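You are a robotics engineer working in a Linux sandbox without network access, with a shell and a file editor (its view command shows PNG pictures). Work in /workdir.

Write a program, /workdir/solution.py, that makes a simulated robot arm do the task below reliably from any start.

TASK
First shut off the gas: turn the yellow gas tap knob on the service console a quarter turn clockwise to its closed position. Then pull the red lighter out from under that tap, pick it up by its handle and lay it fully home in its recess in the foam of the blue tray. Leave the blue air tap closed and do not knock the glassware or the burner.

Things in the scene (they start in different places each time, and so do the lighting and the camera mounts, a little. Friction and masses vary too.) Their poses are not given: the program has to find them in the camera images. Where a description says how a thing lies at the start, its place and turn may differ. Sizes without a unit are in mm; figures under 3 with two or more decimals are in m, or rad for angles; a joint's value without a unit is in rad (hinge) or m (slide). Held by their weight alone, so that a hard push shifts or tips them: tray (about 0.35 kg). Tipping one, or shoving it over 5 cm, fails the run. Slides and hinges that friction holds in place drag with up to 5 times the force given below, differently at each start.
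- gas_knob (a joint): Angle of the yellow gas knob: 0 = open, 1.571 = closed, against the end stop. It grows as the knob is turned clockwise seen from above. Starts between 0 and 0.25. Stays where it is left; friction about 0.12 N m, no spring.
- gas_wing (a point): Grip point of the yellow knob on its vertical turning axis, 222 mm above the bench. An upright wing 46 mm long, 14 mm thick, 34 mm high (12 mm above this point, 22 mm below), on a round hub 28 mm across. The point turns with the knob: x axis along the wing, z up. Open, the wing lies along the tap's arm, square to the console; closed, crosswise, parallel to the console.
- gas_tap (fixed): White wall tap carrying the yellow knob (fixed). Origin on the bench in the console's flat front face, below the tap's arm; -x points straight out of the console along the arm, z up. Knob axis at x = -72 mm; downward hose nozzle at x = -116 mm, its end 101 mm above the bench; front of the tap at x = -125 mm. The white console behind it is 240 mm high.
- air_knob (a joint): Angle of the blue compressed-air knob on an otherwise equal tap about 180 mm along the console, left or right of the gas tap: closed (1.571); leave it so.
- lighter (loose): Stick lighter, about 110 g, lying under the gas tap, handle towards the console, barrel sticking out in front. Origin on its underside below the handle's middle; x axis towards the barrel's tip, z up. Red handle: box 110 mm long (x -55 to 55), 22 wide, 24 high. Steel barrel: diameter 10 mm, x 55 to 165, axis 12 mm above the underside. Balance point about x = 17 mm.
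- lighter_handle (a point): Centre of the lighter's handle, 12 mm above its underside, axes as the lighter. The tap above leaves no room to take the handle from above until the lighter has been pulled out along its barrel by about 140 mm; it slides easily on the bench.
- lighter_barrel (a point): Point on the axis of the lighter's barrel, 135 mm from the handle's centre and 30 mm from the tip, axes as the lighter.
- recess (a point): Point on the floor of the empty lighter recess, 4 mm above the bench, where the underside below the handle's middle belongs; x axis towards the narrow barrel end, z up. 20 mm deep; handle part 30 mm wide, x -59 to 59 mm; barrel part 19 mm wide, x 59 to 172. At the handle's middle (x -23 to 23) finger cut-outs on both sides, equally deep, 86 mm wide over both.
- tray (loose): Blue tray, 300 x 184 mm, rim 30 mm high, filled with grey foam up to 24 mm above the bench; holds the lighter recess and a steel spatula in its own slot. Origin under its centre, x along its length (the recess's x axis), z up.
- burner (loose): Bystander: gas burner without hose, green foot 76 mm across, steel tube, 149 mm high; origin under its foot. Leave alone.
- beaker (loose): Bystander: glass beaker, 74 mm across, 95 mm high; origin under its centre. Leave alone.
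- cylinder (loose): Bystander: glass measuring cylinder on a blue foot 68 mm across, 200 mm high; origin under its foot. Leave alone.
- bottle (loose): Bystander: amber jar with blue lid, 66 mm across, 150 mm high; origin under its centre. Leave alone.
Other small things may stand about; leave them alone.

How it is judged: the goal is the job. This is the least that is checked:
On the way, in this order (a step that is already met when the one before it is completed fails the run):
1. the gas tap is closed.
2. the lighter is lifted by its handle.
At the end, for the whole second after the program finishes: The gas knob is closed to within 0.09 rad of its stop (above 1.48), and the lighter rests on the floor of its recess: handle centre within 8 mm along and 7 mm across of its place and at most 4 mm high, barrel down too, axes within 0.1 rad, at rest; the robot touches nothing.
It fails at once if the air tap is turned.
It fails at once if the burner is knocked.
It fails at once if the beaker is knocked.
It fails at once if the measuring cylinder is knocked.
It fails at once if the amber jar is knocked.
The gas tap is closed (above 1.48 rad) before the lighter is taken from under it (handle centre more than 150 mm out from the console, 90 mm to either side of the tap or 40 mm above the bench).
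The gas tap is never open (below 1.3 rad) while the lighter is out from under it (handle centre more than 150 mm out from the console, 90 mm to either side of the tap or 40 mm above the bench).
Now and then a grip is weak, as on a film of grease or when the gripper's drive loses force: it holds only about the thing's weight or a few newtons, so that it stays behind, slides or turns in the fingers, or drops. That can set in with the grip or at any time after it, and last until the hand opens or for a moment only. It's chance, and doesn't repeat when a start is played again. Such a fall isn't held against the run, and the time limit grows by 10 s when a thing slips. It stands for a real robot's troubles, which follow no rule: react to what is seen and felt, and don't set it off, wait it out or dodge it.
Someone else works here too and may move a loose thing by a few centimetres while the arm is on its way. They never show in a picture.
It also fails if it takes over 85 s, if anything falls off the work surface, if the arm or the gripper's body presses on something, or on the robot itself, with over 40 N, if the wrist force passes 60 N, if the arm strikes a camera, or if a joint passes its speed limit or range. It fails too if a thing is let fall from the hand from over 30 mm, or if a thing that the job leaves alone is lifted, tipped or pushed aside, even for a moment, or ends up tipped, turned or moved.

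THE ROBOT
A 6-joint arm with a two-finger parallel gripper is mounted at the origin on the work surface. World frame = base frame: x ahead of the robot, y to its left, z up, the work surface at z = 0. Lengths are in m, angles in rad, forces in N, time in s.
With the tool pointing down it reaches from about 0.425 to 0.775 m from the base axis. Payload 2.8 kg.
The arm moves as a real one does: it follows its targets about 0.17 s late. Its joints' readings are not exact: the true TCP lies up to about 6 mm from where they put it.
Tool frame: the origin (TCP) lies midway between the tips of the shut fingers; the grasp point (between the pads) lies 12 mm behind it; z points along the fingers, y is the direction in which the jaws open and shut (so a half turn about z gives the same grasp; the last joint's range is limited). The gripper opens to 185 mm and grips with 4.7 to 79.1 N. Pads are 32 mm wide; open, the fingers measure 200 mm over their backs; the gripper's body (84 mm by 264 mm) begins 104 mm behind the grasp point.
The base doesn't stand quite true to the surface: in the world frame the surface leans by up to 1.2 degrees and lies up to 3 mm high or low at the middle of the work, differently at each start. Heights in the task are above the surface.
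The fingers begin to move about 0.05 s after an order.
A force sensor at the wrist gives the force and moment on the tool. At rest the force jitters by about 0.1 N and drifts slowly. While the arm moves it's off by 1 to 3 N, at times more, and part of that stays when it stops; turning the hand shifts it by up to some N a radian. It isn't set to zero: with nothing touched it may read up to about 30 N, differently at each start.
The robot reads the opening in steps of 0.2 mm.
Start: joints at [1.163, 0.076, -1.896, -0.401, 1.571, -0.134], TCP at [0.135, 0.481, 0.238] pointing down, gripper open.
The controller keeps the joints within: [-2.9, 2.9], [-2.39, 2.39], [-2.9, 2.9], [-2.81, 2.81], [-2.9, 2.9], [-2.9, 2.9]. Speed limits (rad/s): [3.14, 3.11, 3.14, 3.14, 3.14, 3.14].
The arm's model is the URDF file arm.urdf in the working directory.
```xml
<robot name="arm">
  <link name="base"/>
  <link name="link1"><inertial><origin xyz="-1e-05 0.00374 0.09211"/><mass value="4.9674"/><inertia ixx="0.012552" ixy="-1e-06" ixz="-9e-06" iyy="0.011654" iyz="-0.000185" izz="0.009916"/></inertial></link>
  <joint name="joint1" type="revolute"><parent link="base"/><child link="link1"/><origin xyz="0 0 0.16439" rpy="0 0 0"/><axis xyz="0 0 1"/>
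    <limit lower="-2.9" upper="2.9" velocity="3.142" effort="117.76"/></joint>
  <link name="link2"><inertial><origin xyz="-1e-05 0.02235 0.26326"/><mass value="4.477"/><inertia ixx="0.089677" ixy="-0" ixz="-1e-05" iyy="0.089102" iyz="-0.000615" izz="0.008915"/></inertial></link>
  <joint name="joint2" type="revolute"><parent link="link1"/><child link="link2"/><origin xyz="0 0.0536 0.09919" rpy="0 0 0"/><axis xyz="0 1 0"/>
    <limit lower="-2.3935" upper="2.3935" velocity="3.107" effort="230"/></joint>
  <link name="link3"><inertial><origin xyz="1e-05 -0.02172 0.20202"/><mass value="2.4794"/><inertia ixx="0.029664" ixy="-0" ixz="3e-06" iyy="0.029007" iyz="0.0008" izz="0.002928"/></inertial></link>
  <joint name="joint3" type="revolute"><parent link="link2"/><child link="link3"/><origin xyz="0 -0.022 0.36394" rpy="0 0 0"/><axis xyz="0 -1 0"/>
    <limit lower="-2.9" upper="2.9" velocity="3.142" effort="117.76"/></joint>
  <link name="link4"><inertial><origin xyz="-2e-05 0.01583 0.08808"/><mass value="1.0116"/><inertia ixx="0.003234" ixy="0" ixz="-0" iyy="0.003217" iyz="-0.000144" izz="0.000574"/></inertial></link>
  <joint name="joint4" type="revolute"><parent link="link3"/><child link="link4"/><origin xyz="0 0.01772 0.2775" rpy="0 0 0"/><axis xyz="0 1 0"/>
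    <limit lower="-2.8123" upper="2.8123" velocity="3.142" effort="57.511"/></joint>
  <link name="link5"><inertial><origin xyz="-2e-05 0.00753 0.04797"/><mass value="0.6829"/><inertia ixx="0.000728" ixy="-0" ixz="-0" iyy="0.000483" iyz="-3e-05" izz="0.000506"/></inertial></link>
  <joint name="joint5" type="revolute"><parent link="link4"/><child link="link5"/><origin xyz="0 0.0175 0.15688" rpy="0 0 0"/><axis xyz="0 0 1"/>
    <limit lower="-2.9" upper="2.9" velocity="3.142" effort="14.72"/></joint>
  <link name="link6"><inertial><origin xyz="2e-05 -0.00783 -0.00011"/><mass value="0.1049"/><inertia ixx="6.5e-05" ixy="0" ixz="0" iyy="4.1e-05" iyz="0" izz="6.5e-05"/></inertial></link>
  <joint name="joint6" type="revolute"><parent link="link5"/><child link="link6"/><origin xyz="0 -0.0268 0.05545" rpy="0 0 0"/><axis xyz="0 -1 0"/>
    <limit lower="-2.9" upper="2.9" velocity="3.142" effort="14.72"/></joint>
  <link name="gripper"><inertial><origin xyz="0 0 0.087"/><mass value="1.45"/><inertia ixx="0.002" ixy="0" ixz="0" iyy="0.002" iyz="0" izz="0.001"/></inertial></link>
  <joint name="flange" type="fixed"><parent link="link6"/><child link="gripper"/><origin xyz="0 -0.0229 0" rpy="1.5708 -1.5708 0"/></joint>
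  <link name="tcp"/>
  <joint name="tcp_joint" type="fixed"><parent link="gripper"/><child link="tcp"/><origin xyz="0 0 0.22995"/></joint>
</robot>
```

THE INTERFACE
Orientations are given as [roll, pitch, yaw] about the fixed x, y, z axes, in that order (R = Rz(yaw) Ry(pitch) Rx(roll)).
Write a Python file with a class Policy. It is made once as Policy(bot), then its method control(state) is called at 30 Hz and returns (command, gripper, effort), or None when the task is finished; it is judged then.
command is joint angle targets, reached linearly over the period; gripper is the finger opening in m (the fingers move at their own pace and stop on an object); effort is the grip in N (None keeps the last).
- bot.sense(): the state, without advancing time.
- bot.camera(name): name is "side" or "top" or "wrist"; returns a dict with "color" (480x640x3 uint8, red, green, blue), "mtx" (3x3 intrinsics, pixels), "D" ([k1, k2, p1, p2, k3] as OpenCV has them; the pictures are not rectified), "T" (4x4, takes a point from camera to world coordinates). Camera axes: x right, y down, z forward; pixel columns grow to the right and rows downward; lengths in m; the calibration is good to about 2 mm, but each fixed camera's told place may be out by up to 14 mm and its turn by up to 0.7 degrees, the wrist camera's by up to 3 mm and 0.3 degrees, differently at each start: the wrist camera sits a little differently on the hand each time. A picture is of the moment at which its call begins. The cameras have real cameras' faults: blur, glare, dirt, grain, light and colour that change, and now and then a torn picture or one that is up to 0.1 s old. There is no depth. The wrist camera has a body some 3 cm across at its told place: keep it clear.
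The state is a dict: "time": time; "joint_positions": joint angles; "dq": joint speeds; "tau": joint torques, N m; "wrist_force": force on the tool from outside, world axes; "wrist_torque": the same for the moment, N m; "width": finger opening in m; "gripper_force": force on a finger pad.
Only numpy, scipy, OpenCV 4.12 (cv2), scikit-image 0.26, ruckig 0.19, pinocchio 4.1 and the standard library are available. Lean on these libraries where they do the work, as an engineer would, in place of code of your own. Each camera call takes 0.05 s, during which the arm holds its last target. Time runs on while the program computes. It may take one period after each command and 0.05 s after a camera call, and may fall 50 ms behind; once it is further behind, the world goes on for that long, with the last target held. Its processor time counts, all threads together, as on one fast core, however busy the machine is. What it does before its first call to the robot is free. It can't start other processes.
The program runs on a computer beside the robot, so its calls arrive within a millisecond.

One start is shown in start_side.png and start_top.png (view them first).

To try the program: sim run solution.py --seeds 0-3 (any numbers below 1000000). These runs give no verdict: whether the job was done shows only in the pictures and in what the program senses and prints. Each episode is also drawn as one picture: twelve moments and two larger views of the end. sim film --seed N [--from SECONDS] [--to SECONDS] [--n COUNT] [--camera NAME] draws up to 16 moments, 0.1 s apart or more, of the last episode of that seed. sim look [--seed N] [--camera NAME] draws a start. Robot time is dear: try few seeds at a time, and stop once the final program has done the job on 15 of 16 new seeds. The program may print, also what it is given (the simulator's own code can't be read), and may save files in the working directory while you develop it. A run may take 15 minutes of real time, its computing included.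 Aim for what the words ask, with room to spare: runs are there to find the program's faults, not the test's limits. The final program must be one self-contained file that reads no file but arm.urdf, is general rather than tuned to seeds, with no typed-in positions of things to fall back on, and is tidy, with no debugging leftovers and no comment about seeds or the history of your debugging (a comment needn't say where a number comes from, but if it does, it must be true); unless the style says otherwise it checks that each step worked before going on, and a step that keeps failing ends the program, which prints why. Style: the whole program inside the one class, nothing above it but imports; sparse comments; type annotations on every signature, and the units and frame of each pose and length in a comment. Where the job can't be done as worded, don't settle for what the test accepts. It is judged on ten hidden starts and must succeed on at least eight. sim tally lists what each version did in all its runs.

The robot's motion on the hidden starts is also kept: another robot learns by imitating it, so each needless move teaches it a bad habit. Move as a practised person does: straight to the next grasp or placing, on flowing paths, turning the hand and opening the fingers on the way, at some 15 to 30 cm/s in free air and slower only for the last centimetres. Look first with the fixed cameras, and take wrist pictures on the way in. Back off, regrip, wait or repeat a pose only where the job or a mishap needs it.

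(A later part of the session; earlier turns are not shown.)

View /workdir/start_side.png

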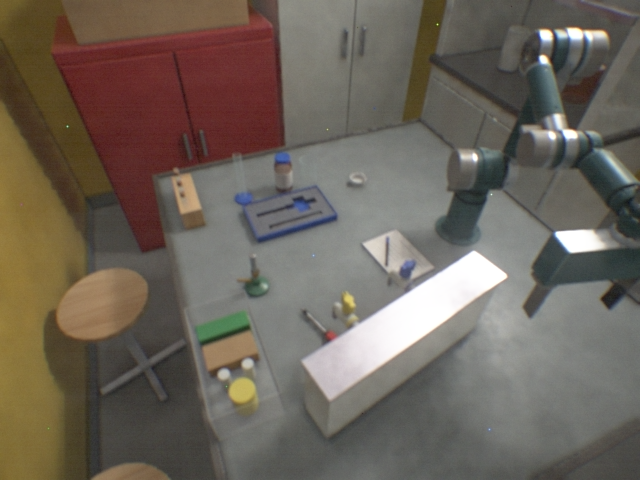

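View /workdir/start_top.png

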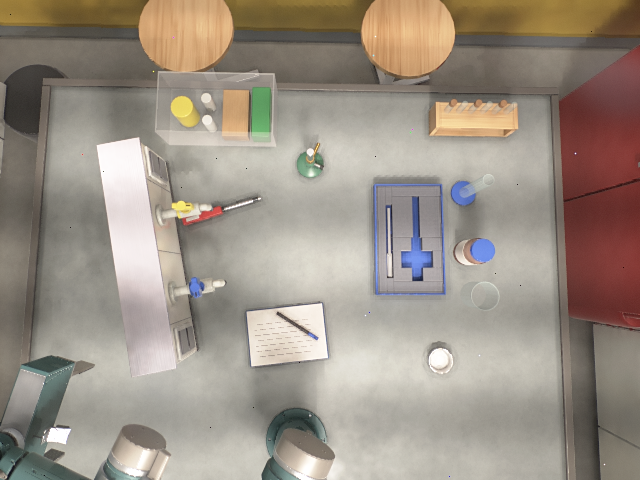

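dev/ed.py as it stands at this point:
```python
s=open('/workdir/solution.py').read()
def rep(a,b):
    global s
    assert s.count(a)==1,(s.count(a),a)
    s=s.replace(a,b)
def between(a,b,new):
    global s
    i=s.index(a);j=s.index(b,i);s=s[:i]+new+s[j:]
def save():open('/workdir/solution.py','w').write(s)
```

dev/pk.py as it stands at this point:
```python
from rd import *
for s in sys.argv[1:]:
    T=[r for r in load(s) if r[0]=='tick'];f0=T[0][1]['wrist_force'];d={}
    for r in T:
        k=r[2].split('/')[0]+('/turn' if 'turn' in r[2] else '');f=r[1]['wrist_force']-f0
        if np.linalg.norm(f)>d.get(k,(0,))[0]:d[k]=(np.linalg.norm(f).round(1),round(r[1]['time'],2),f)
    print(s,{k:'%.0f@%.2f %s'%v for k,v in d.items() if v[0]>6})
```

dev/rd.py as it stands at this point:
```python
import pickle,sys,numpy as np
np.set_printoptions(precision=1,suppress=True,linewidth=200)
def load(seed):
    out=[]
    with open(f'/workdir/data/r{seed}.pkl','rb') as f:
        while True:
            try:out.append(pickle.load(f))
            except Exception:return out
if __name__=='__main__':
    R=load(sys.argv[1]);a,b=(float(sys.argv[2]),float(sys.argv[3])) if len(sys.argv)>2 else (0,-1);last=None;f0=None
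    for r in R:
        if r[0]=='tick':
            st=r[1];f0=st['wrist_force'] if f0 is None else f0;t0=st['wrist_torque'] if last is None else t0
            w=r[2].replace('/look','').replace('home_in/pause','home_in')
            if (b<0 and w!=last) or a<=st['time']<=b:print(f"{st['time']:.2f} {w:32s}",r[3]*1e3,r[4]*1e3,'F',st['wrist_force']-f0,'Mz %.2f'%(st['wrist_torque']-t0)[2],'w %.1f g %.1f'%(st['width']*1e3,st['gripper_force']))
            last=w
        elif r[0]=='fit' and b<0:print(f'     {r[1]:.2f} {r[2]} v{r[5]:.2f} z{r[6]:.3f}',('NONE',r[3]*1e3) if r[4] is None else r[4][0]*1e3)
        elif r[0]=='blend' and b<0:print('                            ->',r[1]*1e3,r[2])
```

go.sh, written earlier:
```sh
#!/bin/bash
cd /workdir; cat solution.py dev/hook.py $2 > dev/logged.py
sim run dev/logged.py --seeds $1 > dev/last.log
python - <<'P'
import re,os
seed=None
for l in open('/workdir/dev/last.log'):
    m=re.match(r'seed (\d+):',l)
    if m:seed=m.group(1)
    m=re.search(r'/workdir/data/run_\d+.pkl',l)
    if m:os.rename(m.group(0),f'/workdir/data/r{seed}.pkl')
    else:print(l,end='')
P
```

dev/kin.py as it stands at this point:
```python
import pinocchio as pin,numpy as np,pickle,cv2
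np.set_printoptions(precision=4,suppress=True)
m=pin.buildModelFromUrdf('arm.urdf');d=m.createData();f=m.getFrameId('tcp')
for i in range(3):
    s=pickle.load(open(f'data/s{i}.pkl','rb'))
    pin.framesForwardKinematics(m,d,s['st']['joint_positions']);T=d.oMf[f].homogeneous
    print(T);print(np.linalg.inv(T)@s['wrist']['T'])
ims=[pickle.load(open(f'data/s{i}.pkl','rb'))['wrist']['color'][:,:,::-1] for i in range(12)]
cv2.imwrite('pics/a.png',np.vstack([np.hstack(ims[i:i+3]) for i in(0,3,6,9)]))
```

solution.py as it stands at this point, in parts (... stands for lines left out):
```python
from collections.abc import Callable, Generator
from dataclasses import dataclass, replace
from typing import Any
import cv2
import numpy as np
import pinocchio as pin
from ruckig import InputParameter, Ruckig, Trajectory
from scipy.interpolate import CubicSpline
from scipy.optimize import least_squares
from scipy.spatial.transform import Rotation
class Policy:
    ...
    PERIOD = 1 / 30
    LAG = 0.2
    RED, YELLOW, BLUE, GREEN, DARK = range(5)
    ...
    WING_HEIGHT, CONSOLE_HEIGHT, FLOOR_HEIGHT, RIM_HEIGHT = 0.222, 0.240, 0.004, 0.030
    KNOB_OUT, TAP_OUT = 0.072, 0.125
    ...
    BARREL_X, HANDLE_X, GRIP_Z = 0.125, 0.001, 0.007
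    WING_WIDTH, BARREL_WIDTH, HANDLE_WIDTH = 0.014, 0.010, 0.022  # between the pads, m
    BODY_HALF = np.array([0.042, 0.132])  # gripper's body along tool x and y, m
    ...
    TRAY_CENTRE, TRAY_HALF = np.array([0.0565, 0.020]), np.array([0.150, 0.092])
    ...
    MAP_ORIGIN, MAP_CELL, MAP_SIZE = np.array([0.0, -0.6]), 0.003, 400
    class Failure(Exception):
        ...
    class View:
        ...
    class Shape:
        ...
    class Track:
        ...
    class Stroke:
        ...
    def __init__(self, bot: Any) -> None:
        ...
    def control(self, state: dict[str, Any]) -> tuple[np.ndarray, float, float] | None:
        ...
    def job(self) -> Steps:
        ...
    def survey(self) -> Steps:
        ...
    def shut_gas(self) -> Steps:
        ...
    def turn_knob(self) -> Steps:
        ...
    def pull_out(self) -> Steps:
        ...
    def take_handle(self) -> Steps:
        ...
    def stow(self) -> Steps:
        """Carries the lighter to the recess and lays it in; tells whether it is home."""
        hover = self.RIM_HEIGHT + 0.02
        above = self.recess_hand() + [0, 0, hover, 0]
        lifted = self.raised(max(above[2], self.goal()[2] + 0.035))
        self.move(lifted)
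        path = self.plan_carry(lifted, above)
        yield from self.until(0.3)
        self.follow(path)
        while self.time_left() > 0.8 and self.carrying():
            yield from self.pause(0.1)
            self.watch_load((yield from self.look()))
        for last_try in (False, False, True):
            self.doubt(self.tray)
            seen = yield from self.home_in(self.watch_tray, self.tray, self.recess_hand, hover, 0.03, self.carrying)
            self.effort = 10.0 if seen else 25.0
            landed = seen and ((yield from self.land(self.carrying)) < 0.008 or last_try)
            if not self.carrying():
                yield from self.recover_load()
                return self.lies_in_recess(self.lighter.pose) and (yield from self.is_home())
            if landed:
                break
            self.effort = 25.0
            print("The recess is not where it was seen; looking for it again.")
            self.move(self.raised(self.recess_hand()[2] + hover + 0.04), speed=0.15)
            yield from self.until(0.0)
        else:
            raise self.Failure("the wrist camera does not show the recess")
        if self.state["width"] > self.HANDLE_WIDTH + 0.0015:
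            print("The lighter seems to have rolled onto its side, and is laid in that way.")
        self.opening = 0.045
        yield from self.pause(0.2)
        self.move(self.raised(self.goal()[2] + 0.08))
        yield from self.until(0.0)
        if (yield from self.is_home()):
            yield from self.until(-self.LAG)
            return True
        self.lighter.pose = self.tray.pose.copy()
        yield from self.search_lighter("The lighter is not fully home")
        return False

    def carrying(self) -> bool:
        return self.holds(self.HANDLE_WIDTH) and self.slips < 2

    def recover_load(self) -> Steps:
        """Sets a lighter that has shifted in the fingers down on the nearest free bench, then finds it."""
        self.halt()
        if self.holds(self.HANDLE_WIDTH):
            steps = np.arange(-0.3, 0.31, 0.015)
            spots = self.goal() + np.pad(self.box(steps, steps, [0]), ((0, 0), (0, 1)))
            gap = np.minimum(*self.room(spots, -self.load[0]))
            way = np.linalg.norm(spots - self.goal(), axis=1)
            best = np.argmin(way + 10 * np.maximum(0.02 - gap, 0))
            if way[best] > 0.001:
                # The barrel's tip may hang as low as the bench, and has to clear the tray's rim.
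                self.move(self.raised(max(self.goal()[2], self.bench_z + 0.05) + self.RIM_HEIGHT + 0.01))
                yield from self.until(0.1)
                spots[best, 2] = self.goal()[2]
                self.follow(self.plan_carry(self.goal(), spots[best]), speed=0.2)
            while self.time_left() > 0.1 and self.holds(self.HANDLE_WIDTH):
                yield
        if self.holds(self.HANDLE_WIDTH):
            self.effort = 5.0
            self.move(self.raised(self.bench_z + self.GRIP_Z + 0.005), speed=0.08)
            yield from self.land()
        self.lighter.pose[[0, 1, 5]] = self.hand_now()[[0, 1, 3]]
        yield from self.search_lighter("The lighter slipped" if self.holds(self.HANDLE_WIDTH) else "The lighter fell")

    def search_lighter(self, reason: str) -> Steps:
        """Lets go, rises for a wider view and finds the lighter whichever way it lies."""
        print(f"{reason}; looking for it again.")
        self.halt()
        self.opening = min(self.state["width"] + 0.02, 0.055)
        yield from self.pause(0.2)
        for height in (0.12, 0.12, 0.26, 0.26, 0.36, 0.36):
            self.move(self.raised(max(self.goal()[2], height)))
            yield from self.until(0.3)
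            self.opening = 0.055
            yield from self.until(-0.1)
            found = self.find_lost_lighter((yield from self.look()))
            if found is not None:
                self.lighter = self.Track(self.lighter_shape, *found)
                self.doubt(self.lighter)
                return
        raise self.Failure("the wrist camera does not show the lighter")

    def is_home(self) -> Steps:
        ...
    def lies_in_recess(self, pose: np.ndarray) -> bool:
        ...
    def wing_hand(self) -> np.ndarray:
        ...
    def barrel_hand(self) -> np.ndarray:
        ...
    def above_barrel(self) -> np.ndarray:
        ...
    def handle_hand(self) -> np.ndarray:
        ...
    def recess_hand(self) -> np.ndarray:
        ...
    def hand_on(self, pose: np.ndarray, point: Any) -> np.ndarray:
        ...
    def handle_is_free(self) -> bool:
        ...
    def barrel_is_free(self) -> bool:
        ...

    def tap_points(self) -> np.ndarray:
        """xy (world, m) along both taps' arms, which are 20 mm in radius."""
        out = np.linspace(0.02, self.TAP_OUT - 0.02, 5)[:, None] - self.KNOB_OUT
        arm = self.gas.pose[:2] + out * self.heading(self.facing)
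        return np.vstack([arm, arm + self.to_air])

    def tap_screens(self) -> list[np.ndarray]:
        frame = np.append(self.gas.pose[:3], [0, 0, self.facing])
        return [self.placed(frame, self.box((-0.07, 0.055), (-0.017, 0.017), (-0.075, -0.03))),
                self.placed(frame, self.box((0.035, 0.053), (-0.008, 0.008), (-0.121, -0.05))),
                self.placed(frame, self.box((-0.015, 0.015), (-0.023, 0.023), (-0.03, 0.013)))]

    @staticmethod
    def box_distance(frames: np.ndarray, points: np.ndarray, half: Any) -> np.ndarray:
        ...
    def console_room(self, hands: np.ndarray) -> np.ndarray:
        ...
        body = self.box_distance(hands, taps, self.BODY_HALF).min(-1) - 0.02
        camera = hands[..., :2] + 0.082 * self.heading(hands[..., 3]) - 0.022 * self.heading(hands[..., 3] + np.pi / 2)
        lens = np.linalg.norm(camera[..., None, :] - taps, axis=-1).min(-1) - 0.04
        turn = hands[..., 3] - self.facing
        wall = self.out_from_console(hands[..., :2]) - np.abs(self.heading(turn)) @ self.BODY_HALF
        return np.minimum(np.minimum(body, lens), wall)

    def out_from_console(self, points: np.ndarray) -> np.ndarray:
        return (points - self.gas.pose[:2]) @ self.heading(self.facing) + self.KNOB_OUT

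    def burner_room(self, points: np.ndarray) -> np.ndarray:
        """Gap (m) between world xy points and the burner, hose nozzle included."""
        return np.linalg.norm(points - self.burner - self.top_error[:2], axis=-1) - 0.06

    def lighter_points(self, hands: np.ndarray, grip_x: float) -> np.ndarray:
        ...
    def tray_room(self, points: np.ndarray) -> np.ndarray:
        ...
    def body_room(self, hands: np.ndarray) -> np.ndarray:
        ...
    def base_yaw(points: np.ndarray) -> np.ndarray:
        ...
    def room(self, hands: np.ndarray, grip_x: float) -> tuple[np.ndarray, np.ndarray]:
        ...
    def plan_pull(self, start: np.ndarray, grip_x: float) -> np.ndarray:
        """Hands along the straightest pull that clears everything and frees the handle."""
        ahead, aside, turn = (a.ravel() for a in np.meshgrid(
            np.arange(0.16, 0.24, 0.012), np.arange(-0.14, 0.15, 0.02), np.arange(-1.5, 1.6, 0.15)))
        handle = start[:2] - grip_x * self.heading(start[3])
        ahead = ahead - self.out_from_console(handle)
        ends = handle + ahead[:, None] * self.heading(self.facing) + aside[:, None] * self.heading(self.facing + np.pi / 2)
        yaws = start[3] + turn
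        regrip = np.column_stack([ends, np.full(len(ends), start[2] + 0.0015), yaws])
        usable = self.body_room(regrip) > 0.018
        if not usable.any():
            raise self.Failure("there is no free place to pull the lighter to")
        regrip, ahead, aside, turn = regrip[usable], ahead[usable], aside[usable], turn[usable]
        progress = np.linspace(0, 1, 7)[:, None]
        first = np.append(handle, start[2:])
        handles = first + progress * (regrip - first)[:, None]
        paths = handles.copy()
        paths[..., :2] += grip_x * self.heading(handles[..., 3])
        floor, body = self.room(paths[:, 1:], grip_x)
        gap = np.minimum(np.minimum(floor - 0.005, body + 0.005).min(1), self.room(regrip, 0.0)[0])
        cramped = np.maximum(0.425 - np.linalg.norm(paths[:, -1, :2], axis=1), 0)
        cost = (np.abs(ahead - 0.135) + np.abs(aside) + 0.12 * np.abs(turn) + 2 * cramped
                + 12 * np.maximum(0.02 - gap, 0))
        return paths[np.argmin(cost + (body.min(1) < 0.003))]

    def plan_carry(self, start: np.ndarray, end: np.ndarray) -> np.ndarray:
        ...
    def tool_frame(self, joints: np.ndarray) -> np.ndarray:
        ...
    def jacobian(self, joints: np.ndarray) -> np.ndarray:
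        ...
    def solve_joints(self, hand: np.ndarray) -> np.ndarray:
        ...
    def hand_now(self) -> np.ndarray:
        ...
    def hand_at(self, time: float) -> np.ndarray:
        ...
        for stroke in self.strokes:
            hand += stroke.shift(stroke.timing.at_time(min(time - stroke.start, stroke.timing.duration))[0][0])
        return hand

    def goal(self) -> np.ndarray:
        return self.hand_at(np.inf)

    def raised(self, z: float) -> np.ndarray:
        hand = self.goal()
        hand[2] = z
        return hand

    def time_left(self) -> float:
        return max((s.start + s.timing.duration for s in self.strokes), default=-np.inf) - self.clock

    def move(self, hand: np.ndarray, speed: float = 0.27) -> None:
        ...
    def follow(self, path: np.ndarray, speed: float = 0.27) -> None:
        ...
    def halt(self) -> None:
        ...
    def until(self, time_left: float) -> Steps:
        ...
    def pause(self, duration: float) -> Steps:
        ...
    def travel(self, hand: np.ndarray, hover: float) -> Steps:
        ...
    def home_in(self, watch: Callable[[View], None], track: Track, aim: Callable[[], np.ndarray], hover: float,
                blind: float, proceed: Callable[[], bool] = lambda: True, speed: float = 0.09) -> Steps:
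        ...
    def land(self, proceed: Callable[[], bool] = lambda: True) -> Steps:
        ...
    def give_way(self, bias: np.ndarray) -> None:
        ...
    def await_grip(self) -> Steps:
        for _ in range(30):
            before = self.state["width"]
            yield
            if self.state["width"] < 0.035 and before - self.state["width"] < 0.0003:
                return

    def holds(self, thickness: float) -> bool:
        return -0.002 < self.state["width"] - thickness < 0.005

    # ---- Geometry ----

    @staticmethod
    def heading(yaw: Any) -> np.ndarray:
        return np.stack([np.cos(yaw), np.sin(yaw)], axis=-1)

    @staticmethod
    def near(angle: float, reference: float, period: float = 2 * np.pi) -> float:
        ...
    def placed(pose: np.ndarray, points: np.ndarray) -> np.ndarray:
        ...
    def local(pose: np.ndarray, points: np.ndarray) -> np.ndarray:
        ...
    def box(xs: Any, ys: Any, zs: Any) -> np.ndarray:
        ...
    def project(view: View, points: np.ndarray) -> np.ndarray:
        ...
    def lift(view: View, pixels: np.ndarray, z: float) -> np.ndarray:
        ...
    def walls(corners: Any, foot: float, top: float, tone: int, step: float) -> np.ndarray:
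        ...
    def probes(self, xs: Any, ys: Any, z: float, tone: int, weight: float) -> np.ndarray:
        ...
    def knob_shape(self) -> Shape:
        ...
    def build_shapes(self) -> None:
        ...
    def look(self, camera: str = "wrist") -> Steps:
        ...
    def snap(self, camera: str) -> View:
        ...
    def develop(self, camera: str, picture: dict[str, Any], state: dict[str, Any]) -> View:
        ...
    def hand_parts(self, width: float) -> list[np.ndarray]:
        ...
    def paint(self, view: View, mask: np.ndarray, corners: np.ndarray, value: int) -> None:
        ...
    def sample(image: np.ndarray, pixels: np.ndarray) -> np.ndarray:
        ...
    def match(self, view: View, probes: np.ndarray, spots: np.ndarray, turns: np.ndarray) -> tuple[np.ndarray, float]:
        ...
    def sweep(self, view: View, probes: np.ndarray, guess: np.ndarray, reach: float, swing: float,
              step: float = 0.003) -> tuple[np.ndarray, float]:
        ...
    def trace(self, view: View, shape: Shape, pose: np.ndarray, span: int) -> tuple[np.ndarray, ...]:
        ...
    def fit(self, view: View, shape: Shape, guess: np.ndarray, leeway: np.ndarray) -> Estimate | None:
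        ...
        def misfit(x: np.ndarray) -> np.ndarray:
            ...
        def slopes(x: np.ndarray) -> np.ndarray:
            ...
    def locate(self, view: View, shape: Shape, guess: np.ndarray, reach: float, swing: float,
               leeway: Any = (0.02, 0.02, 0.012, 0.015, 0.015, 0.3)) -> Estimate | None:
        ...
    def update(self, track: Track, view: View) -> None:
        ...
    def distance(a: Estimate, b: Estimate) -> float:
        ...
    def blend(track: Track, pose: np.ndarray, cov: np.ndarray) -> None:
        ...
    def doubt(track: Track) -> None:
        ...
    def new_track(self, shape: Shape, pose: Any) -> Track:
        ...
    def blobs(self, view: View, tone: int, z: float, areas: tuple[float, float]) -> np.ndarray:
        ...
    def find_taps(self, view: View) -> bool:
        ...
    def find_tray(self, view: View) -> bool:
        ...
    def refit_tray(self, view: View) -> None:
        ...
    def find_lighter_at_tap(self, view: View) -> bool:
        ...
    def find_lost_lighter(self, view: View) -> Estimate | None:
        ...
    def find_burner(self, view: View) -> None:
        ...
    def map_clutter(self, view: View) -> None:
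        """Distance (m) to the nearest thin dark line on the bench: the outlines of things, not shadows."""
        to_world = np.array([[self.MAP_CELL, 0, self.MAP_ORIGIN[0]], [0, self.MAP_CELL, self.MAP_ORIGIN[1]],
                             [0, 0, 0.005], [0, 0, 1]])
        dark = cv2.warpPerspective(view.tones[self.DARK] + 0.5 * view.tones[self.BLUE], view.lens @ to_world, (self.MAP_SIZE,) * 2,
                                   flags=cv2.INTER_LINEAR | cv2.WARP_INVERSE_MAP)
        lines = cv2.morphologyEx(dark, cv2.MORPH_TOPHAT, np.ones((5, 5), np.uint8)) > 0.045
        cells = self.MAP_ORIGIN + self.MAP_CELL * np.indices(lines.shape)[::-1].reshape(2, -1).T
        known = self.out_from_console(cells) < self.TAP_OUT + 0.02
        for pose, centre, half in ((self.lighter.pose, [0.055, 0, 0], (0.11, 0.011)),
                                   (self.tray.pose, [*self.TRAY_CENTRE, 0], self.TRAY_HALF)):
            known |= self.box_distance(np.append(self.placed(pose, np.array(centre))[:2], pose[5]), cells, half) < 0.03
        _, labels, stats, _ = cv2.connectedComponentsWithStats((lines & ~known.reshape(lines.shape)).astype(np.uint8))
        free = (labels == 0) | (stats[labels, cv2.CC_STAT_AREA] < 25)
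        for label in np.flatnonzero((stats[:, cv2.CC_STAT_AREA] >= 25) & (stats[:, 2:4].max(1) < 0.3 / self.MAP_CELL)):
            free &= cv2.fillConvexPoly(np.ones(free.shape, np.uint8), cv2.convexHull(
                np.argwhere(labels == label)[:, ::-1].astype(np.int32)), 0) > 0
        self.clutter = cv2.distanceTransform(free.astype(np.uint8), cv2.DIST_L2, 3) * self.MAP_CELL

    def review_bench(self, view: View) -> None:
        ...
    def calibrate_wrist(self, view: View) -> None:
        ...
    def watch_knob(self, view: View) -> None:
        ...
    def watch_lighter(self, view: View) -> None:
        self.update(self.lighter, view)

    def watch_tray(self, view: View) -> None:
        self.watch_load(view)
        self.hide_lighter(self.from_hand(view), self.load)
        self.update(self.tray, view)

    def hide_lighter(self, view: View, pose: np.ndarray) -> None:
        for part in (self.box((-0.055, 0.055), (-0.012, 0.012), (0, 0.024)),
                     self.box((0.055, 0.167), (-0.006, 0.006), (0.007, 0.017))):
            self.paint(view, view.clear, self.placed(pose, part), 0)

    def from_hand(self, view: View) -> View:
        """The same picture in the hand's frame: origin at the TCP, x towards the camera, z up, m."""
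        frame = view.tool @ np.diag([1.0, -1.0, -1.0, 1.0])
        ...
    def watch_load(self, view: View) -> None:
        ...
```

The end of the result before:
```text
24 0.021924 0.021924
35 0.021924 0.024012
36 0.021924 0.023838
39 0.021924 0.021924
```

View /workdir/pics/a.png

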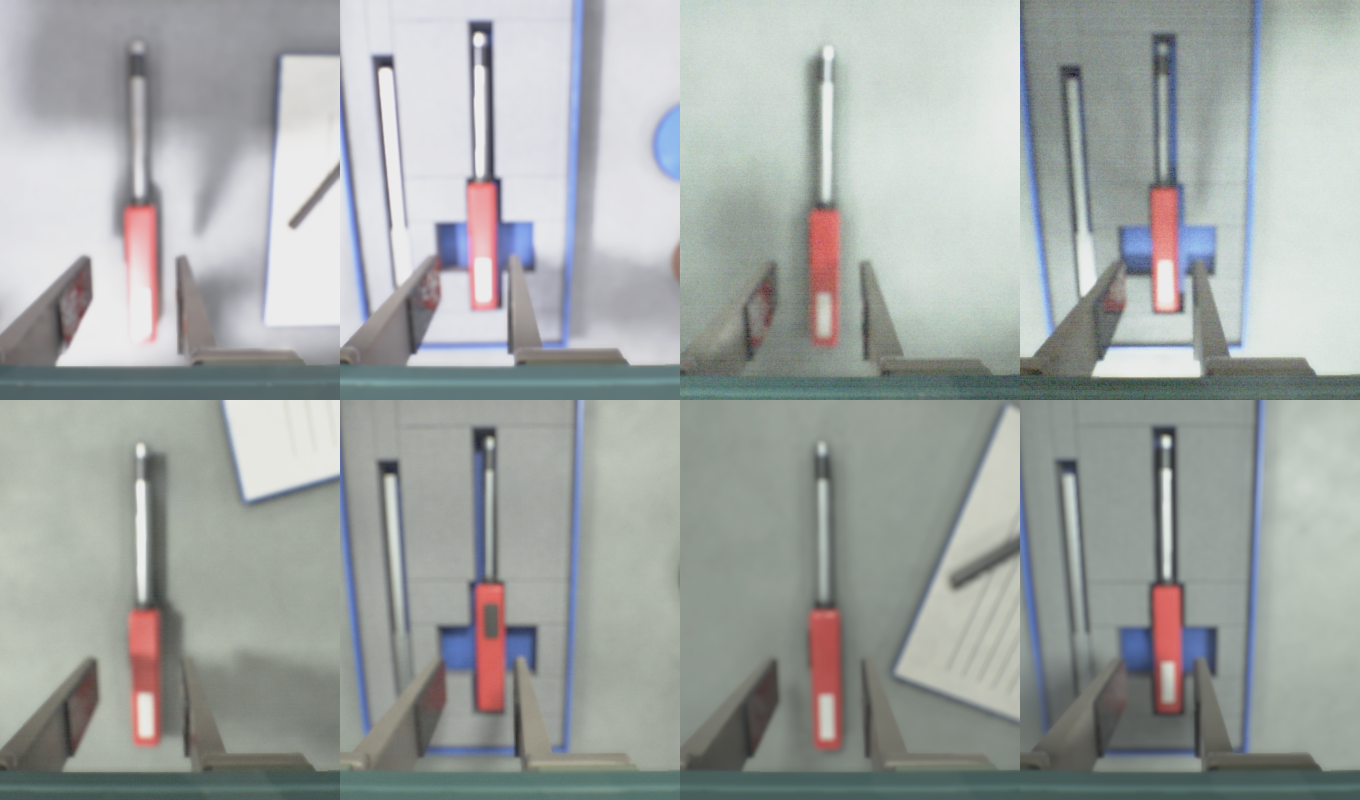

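```bash
cd /workdir && cat > /tmp/e7.py <<'E'
import sys;sys.path.insert(0,'dev')
from ed import *
between('''    def recover_load(self)''','''    def search_lighter''','''    def recover_load(self, path: np.ndarray) -> Steps:
        """Sets a lighter that has shifted in the fingers down on free bench along the carry's path, then finds it."""
        self.halt()
        if self.holds(self.HANDLE_WIDTH) and self.room(self.goal(), 0.0)[0] < 0.01:
            cramped = np.maximum(0.015 - self.room(path, 0.0)[0], 0)
            spot = path[np.argmin(np.linalg.norm((path - self.goal())[:, :2], axis=1) + 20 * cramped)]
            # The barrel's tip may hang as low as the bench, and has to clear the tray's rim.
            self.move(self.raised(max(self.goal()[2], spot[2]) + self.RIM_HEIGHT + 0.01))
            yield from self.until(0.1)
            self.follow(self.plan_carry(self.goal(), np.append(spot[:2], [self.goal()[2], spot[3]])), speed=0.2)
        while self.time_left() > 0.1 and self.holds(self.HANDLE_WIDTH):
            yield
        if self.holds(self.HANDLE_WIDTH):
            self.effort = 12.0
            self.move(self.raised(self.bench_z + self.GRIP_Z + 0.005), speed=0.07)
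            yield from self.land(lambda: self.holds(self.HANDLE_WIDTH))
        self.lighter.pose[[0, 1, 5]] = self.hand_now()[[0, 1, 3]]
        yield from self.search_lighter("The lighter slipped" if self.holds(self.HANDLE_WIDTH) else "The lighter fell")

''')
rep("yield from self.recover_load()","yield from self.recover_load(path)")
rep('''        ends = handle + ahead[:, None] * self.heading(self.facing) + aside[:, None] * self.heading(self.facing + np.pi / 2)
''','''        ends = handle + np.column_stack([ahead, aside]) @ self.heading(self.facing + np.array([0, np.pi / 2]))
''')
rep('''        dark = cv2.warpPerspective(view.tones[self.DARK] + 0.5 * view.tones[self.BLUE], view.lens @ to_world, (self.MAP_SIZE,) * 2,
                                   flags=''','''        dark = cv2.warpPerspective(view.tones[self.DARK] + 0.5 * view.tones[self.BLUE], view.lens @ to_world,
                                   (self.MAP_SIZE,) * 2, flags=''')
rep('''        if self.state["width"] > self.HANDLE_WIDTH + 0.0015:
            print("The lighter seems to have rolled onto its side, and is laid in that way.")
''','''        if self.state["width"] > self.HANDLE_WIDTH + 0.0015:
            print("The handle feels too wide: the lighter may have rolled onto its side.")
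''')
save()
E
python /tmp/e7.py; awk 'length>120{print FILENAME": "FNR": "length}' solution.py; python -m pyflakes solution.py 2>&1 | head; sed -i 's/d<(.28,.012)\[.*%2\]:/d<.012:/' dev/fault3.py; dev/go.sh 39,41 dev/fault3.py; python dev/pk.py 39 41; sed -n 14,385p solution.py
```

```text
seed 39: ran (27.85 s, 0.1 s of it while the program computed)
  peaks (forces smoothed over 0.04 s; joint_speed as a share of its limit): {'wrist_N': 10.8, 'joint_speed': 0.52}
  printed:
    fake slip 15.6333 0.007731746230369531
    The lighter slipped; looking for it again.
    Done: the gas is off and the lighter is home.
seed 41: ran (30.04 s, 0.09 s of it while the program computed)
  peaks (forces smoothed over 0.04 s; joint_speed as a share of its limit): {'wrist_N': 14.86, 'joint_speed': 0.45}; upsets: ['tray was moved 15 mm at 16.2 s']
  printed:
    fake slip 17.55 0.007723874989376112
    The lighter slipped; looking for it again.
    Done: the gas is off and the lighter is home.
2 run
39 {'shut_gas/turn': '23@3.38 [ 19.6   6.9 -10.1]'}
41 {'shut_gas': '15@6.57 [-4.6 -9.2 10.5]', 'shut_gas/turn': '15@6.50 [-4.4 -9.7 10.8]', 'stow': '12@21.62 [-2.2  0.3 12.2]'}
class Policy:
    """Shuts the gas tap, pulls the lighter out and lays it in its recess.

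    Lengths are in m, angles in rad, forces in N, times in s, in the world frame unless noted.
    A "pose" is [x, y, z, roll, pitch, yaw] of a thing's own frame.
    A "hand" is [x, y, z, yaw] of the TCP, fingers down; yaw is the side the wrist camera is on.
    """

    Steps = Generator[None, None, Any]  # yields once per control period
    Estimate = tuple[np.ndarray, np.ndarray]  # a pose and its covariance

    PERIOD = 1 / 30
    LAG = 0.2
    RED, YELLOW, BLUE, GREEN, DARK = range(5)

    # Heights above the bench and distances out from the console's face, m.
    WING_HEIGHT, CONSOLE_HEIGHT, FLOOR_HEIGHT, RIM_HEIGHT = 0.222, 0.240, 0.004, 0.030
    KNOB_OUT, TAP_OUT = 0.072, 0.125
    # TCP in the lighter's frame when gripping barrel or handle, m.
    BARREL_X, HANDLE_X, GRIP_Z = 0.125, 0.001, 0.007
    WING_WIDTH, BARREL_WIDTH, HANDLE_WIDTH = 0.014, 0.010, 0.022  # between the pads, m
    BODY_HALF = np.array([0.042, 0.132])  # gripper's body along tool x and y, m
    # Tray centre and half size in the recess's frame, m.
    TRAY_CENTRE, TRAY_HALF = np.array([0.0565, 0.020]), np.array([0.150, 0.092])
    # Clutter map: xy of its first cell and cell size, m; cells per side.
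    MAP_ORIGIN, MAP_CELL, MAP_SIZE = np.array([0.0, -0.6]), 0.003, 400

    class Failure(Exception):
        """A step that keeps failing."""

    @dataclass
    class View:
        tones: np.ndarray  # 5 x 480 x 640 colour contrasts, undistorted
        clear: np.ndarray  # pixels that neither hand nor tap hides
        lens: np.ndarray  # 3x4, world point (m) to homogeneous pixel
        eye: np.ndarray  # camera position, world, m
        tool: np.ndarray  # 4x4, tool to world, m
        twist: np.ndarray  # TCP velocity, world axes, m/s and rad/s

    @dataclass
    class Shape:
        """How a thing looks, in its own frame, m."""
        edges: np.ndarray  # rows: x, y, z of foot, z of top, tangent (3), outward normal (3), tone
        probes: np.ndarray  # rows: x, y, z, tone, weight; the first lies on its main colour
        solids: list[np.ndarray]  # corners of convex parts that hide each other's edges
        bleed: float = 0.7  # how far blur and glare tend to shift its edges, pixels

    @dataclass
    class Track:
        shape: "Policy.Shape"
        pose: np.ndarray  # world, m and rad
        cov: np.ndarray
        loose: bool = True
        agreed: int = 0  # pictures in a row that fit the pose
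        rival: "Policy.Estimate | None" = None  # what the last picture showed, if it did not

    @dataclass
    class Stroke:
        start: float
        timing: Trajectory  # progress from 0 to 1
        shift: CubicSpline  # progress to change of hand, world, m and rad

    def __init__(self, bot: Any) -> None:
        self.bot = bot
        self.arm = pin.buildModelFromUrdf("arm.urdf")
        self.arm_data = self.arm.createData()
        self.tcp = self.arm.getFrameId("tcp")
        self.build_shapes()
        self.maps: dict[str, tuple[np.ndarray, np.ndarray]] = {}
        self.mount: np.ndarray | None = None  # 4x4, tool to wrist camera as told, m
        self.mount_error = np.zeros(3)  # wrist camera, tool frame, m
        self.top_error = np.zeros(3)  # top camera, world, m
        self.screens: list[np.ndarray] = []  # corners of fixed things that block the view, world, m
        self.burner = np.full(2, 1e3)  # xy as the top camera has it, m; out of reach until seen
        self.bench_z = 0.0  # height of the bench near the lighter, world, m
        self.load = np.zeros(6)  # pose of the held lighter in the hand's frame
        self.slips = 0
        self.strokes: list[Policy.Stroke] = []
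        self.clock = self.owed = 0.0

        self.state = bot.sense()
        self.joints = np.array(self.state["joint_positions"])
        self.rest = self.hand_now()  # hand before the running strokes
        self.opening, self.effort = self.state["width"], 15.0
        self.steps = self.job()

    def control(self, state: dict[str, Any]) -> tuple[np.ndarray, float, float] | None:
        self.state = state
        try:
            next(self.steps)
        except StopIteration:
            print("Done: the gas is off and the lighter is home.")
            return None
        except self.Failure as reason:
            print(f"Gave up: {reason}.")
            return None
        catch_up = min(self.owed, 0.025)
        self.owed -= catch_up
        self.clock += self.PERIOD + catch_up
        self.joints = self.solve_joints(self.hand_at(self.clock))
        return self.joints, self.opening, self.effort

    # ---- The job ----

    def job(self) -> Steps:
        yield from self.survey()
        yield from self.shut_gas()
        for _ in range(8):
            if self.state["time"] > 75:
                break
            if self.handle_is_free():
                if (yield from self.take_handle()) and (yield from self.stow()):
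                    return
            else:
                yield from self.pull_out()
        raise self.Failure("the lighter is still not home after repeated tries")

    def survey(self) -> Steps:
        for _ in range(6):
            view = self.snap("top")
            if self.find_taps(view) and self.find_tray(view) and self.find_lighter_at_tap(view):
                break
            yield
        else:
            raise self.Failure("the top camera does not show the taps, the tray and the lighter")
        self.find_burner(view)
        self.map_clutter(view)
        self.calibrate_wrist(self.snap("wrist"))

    def shut_gas(self) -> Steps:
        first_seen = self.gas.pose.copy()
        self.move(self.raised(self.CONSOLE_HEIGHT + 0.045))
        yield from self.until(0.3)
        self.move(self.wing_hand() + [0, 0, 0.07, 0])
        yield from self.pause(self.LAG)
        self.opening = 0.07
        yield from self.until(0.25)
        for _ in range(4):
            self.move(self.wing_hand() + [0, 0, 0.045, 0], speed=0.08)
            yield from self.pause(0.2)
            if not (yield from self.home_in(self.watch_knob, self.gas, self.wing_hand, 0.045, 0.03)):
                raise self.Failure("the wrist camera does not show the gas knob")
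            self.opening = 0.04
            yield from self.land()
            closed = yield from self.turn_knob()
            self.opening = 0.05
            yield
            overhead = self.snap("wrist")
            self.move(self.raised(self.gas.pose[2] + 0.04))
            if closed:
                break
            print("The gas knob did not follow the fingers; gripping it again.")
            yield from self.until(0.0)
        else:
            raise self.Failure("the gas knob will not turn to its stop")
        self.top_error[:2] = (self.gas.pose - first_seen)[:2]
        for track in (self.lighter, self.tray):
            track.pose[:2] += self.top_error[:2]
        self.screens = self.tap_screens()
        for part in self.screens:
            self.paint(overhead, overhead.clear, part, 0)
        self.watch_lighter(overhead)
        self.bench_z = self.lighter.pose[2]
        yield from self.until(0.25)

    def turn_knob(self) -> Steps:
        """Grips the wing and turns it against its stop; tells whether it got there."""
        bias = self.state["wrist_force"].copy()
        self.opening, self.effort = 0.0, 10.0
        yield from self.await_grip()
        self.doubt(self.gas)
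        if not 0.010 < self.state["width"] < 0.026:
            return False
        closed_yaw = self.near(self.facing + np.pi / 2, self.goal()[3])
        yaw = closed_yaw - 0.06
        for tolerance in (0.035, 0.045, 0.06):
            self.move(np.append(self.goal()[:3], yaw), speed=0.24)
            while self.time_left() > -self.LAG and 0.010 < self.state["width"] < 0.028:
                yield
                self.give_way(bias)
                # A wing that lags the pads pries them apart by the angle times their length in contact.
                self.gas.pose[5] = self.hand_now()[3] + (self.state["width"] - self.WING_WIDTH) / 0.028
            if not 0.010 < self.state["width"] < 0.028:
                break
            if self.gas.pose[5] - closed_yaw < tolerance:
                return True
            yaw -= self.gas.pose[5] - closed_yaw + 0.02
        self.halt()
        return False

    def pull_out(self) -> Steps:
        """Slides the lighter by its barrel to where the handle can be taken from above."""
        if not self.barrel_is_free():
            raise self.Failure("there is no room for the gripper at the lighter's handle or barrel")
        self.opening = 0.05
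        yield from self.travel(self.barrel_hand(), 0.07)
        if not (yield from self.home_in(self.watch_lighter, self.lighter, self.above_barrel, 0.065, 0.05,
                                        self.barrel_is_free)):
            yield from self.search_lighter("The barrel is not where it was seen")
            return
        self.opening = 0.035
        yield from self.until(0.3)
        self.move(self.barrel_hand(), speed=0.009)
        yield from self.land()
        self.bench_z = self.lighter.pose[2]
        self.opening, self.effort = 0.0, 15.0
        yield
        self.review_bench(self.snap("top"))
        grip_x = self.local(self.lighter.pose, self.goal()[:3])[0]
        path = self.plan_pull(self.goal(), grip_x)
        yield from self.await_grip()
        if self.holds(self.BARREL_WIDTH):
            self.follow(path, speed=0.2)
            bias = self.state["wrist_force"][2]
            while self.time_left() > -0.12 and self.holds(self.BARREL_WIDTH):
                yield
                if self.state["wrist_force"][2] - bias > 6:
                    self.rest[2] += 0.0004  # the fingertips graze the bench
        if not self.holds(self.BARREL_WIDTH):
            yield from self.search_lighter("The barrel is not in the fingers")
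            return
        self.opening = 0.022
        self.lighter.pose[:2] = path[-1, :2] - grip_x * self.heading(path[-1, 3])
        self.lighter.pose[5] = path[-1, 3]
        self.doubt(self.lighter)
        yield from self.pause(0.1)

    def take_handle(self) -> Steps:
        """Grips the handle; tells whether it is in the fingers."""
        self.lighter.cov[2, 2] += 0.002**2
        yield from self.travel(self.handle_hand(), 0.04)
        self.opening = 0.055
        # By the tray a fingertip may meet the rim or the foam.
        speed = 0.025 if self.tray_room(self.lighter.pose[:2]) < 0.05 else 0.09
        if not (yield from self.home_in(self.watch_lighter, self.lighter, self.handle_hand, 0.04, 0.02,
                                        self.handle_is_free, speed)):
            yield from self.search_lighter("The handle is not where it was left")
            return False
        self.opening = 0.045
        yield from self.land()
        self.opening, self.effort = 0.0, 25.0
        yield
        self.review_bench(self.snap("top"))
        yield from self.await_grip()
        if not self.holds(self.HANDLE_WIDTH):
            yield from self.search_lighter("The handle is not in the fingers")
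            return False
        grip = self.local(self.lighter.pose, self.goal()[:3])
        self.load = np.array([-grip[0], 0, -grip[2], 0, 0, 0])
        self.slips = 0
        return True

    def stow(self) -> Steps:
        """Carries the lighter to the recess and lays it in; tells whether it is home."""
        hover = self.RIM_HEIGHT + 0.02
        above = self.recess_hand() + [0, 0, hover, 0]
        lifted = self.raised(max(above[2], self.goal()[2] + 0.035))
        self.move(lifted)
        path = self.plan_carry(lifted, above)
        yield from self.until(0.3)
        self.follow(path)
        while self.time_left() > 0.8 and self.carrying():
            yield from self.pause(0.1)
            self.watch_load((yield from self.look()))
        for last_try in (False, False, True):
            self.doubt(self.tray)
            seen = yield from self.home_in(self.watch_tray, self.tray, self.recess_hand, hover, 0.03, self.carrying)
            self.effort = 10.0 if seen else 25.0
            landed = seen and ((yield from self.land(self.carrying)) < 0.008 or last_try)
            if not self.carrying():
                yield from self.recover_load(path)
                return self.lies_in_recess(self.lighter.pose) and (yield from self.is_home())
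            if landed:
                break
            self.effort = 25.0
            print("The recess is not where it was seen; looking for it again.")
            self.move(self.raised(self.recess_hand()[2] + hover + 0.04), speed=0.15)
            yield from self.until(0.0)
        else:
            raise self.Failure("the wrist camera does not show the recess")
        if self.state["width"] > self.HANDLE_WIDTH + 0.0015:
            print("The handle feels too wide: the lighter may have rolled onto its side.")
        self.opening = 0.045
        yield from self.pause(0.2)
        self.move(self.raised(self.goal()[2] + 0.08))
        yield from self.until(0.0)
        if (yield from self.is_home()):
            yield from self.until(-self.LAG)
            return True
        self.lighter.pose = self.tray.pose.copy()
        yield from self.search_lighter("The lighter is not fully home")
        return False

    def carrying(self) -> bool:
        return self.holds(self.HANDLE_WIDTH) and self.slips < 2

    def recover_load(self, path: np.ndarray) -> Steps:
        """Sets a lighter that has shifted in the fingers down on free bench along the carry's path, then finds it."""
        self.halt()
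        if self.holds(self.HANDLE_WIDTH) and self.room(self.goal(), 0.0)[0] < 0.01:
            cramped = np.maximum(0.015 - self.room(path, 0.0)[0], 0)
            spot = path[np.argmin(np.linalg.norm((path - self.goal())[:, :2], axis=1) + 20 * cramped)]
            # The barrel's tip may hang as low as the bench, and has to clear the tray's rim.
            self.move(self.raised(max(self.goal()[2], spot[2]) + self.RIM_HEIGHT + 0.01))
            yield from self.until(0.1)
            self.follow(self.plan_carry(self.goal(), np.append(spot[:2], [self.goal()[2], spot[3]])), speed=0.2)
        while self.time_left() > 0.1 and self.holds(self.HANDLE_WIDTH):
            yield
        if self.holds(self.HANDLE_WIDTH):
            self.effort = 12.0
            self.move(self.raised(self.bench_z + self.GRIP_Z + 0.005), speed=0.07)
            yield from self.land(lambda: self.holds(self.HANDLE_WIDTH))
        self.lighter.pose[[0, 1, 5]] = self.hand_now()[[0, 1, 3]]
        yield from self.search_lighter("The lighter slipped" if self.holds(self.HANDLE_WIDTH) else "The lighter fell")

    def search_lighter(self, reason: str) -> Steps:
        """Lets go, rises for a wider view and finds the lighter whichever way it lies."""
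        print(f"{reason}; looking for it again.")
        self.halt()
        self.opening = min(self.state["width"] + 0.02, 0.055)
        yield from self.pause(0.2)
        for height in (0.12, 0.12, 0.26, 0.26, 0.36, 0.36):
            self.move(self.raised(max(self.goal()[2], height)))
            yield from self.until(0.3)
            self.opening = 0.055
            yield from self.until(-0.1)
            found = self.find_lost_lighter((yield from self.look()))
            if found is not None:
                self.lighter = self.Track(self.lighter_shape, *found)
                self.doubt(self.lighter)
                return
        raise self.Failure("the wrist camera does not show the lighter")

    def is_home(self) -> Steps:
        for _ in range(3):
            view = yield from self.look()
            found = self.locate(view, self.lighter_shape, self.tray.pose, 0.03, 0.2)
            if found is not None:
                self.hide_lighter(view, found[0])
                self.update(self.tray, view)
                if self.lies_in_recess(found[0]):
                    return True
        return False

    def lies_in_recess(self, pose: np.ndarray) -> bool:
        handle, tip = self.local(self.tray.pose, self.placed(pose, self.box((0, 0.165), [0], [0])))
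        return bool(np.all(np.abs(handle) < [0.006, 0.006, 0.007]) and tip[0] > 0 and abs(tip[1]) < 0.008)

    # ---- Where the hand goes ----

    def wing_hand(self) -> np.ndarray:
        return np.append(self.gas.pose[:3] - [0, 0, 0.007], self.gas.pose[5])

    def barrel_hand(self) -> np.ndarray:
        for x in self.BARREL_X + np.arange(0, 0.03, 0.005):
            hand = self.hand_on(self.lighter.pose, [x, 0, self.GRIP_Z])
            if self.console_room(hand) > 0.015:
                break
        return hand

    def above_barrel(self) -> np.ndarray:
        """Where the descent slows to a creep, since the fingertips end just above the bench."""
        return self.barrel_hand() + [0, 0, 0.005, 0]

    def handle_hand(self) -> np.ndarray:
        return self.hand_on(self.lighter.pose, [self.HANDLE_X, 0, self.GRIP_Z])

    def recess_hand(self) -> np.ndarray:
        return self.hand_on(self.tray.pose, [0, 0, 0.002] - self.load[:3])

    def hand_on(self, pose: np.ndarray, point: Any) -> np.ndarray:
        """The hand at a point (m, the thing's frame), turned as the thing."""
```

```bash
cd /workdir && cat > /tmp/e8.py <<'E'
import sys;sys.path.insert(0,'dev')
import ed
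from ed import *
rep("yield from self.land(lambda: self.holds(self.HANDLE_WIDTH))","yield from self.land(self.holds_handle)")
ed.s=ed.s.replace("self.holds(self.HANDLE_WIDTH)","self.holds_handle()")
rep('''    def carrying(self) -> bool:
        return self.holds_handle() and self.slips < 2

''','')
rep('''    # ---- Geometry ----
''','''    def holds_handle(self) -> bool:
        return self.holds(self.HANDLE_WIDTH)

    def carrying(self) -> bool:
        return self.holds_handle() and self.slips < 2

    # ---- Geometry ----
''')
rep('''    def holds(self, thickness: float) -> bool:
''','''    def holds(self, thickness: float) -> bool:
        """Whether a thing of this thickness (m) is between the pads."""
''')
rep('''    PERIOD = 1 / 30
    LAG = 0.2
''','''    PERIOD, LAG = 1 / 30, 0.2  # control period and time for the arm to catch up with its targets, s
''')
rep('''        self.slips = 0
        self.strokes: list[Policy.Stroke] = []
        self.clock = self.owed = 0.0
''','''        self.slips = 0
        self.strokes: list[Policy.Stroke] = []
        self.clock = self.owed = 0.0  # time along the strokes, and camera time still to make up, s
''')
rep('''    def raised(self, z: float) -> np.ndarray:
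''','''    def raised(self, z: float) -> np.ndarray:
        """The goal at another height (world, m)."""
''')
rep('''    # ---- Where the hand goes ----''','''    # ---- Where the hand goes: world, m and rad ----''')
rep('''    def tap_screens(self) -> list[np.ndarray]:
''','''    def tap_screens(self) -> list[np.ndarray]:
        """Corners (world, m) of boxes around the gas tap's arm, nozzle and knob."""
''')
rep('''    def out_from_console(self, points: np.ndarray) -> np.ndarray:
''','''    def out_from_console(self, points: np.ndarray) -> np.ndarray:
        """Distance (m) of world xy points from the console's face."""
''')
rep('''    def lies_in_recess(self, pose: np.ndarray) -> bool:
''','''    def lies_in_recess(self, pose: np.ndarray) -> bool:
        """Checks the handle and the barrel's tip in the recess's frame, m."""
''')
rep('''    def hide_lighter(self, view: View, pose: np.ndarray) -> None:
''','''    def hide_lighter(self, view: View, pose: np.ndarray) -> None:
        """Masks out a lighter at a pose in the view's frame, m and rad."""
''')
save()
E
python /tmp/e8.py; awk 'length>120{print FILENAME": "FNR": "length}' solution.py; python - <<'E'
import ast,re
src=open('/workdir/solution.py').read();t=ast.parse(src)
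for n in ast.walk(t):
    if isinstance(n,ast.FunctionDef):
        if n.returns is None or any(a.annotation is None for a in n.args.args if a.arg!='self'):print('unannotated',n.name)
        if len(re.findall(r'\b'+n.name+r'\b',src))<2:print('unused',n.name)
for w in set(re.findall(r'\b[A-Z][A-Z_]{2,}\b',src))|{a.asname or a.name for n in t.body if isinstance(n,(ast.Import,ast.ImportFrom)) for a in n.names}:
    if len(re.findall(r'\b'+w+r'\b',src))<2:print('once',w)
E
cat > dev/sp.py <<'E'
from rd import *
import cv2
im=np.full((600,1400,3),255,np.uint8)
for k,s in enumerate(sys.argv[1:]):
    T=[r for r in load(s) if r[0]=='tick' and r[1]['time']<20];t=np.array([r[1]['time'] for r in T]);h=np.array([r[4] for r in T])
    v=np.linalg.norm(np.gradient(h[:,:3],t,axis=0),axis=1);w=np.abs(np.gradient(h[:,3],t));y0=290+300*k
    for a,c in((v*800,(200,0,0)),(w*160,(0,150,0)),(h[:,2]*800,(0,0,200)),(np.array([r[1]['width'] for r in T])*800,(120,120,120))):cv2.polylines(im,[np.c_[t*70,y0-a].astype(np.int32)],False,c,1,cv2.LINE_AA)
    for x in range(20):cv2.putText(im,str(x),(x*70,y0+9),0,.35,0)
cv2.imwrite('pics/a.png',im)
E
python dev/sp.py 41 38
```

View /workdir/pics/a.png

```text
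unused __init__
once WORLD
once LOCAL_WORLD_ALIGNED
once BORDER_REPLICATE
once CHAIN_APPROX_SIMPLE
once RETR_EXTERNAL
once INTER_AREA
once MORPH_CLOSE
once WARP_INVERSE_MAP
once MORPH_TOPHAT
once INTER_NEAREST
```

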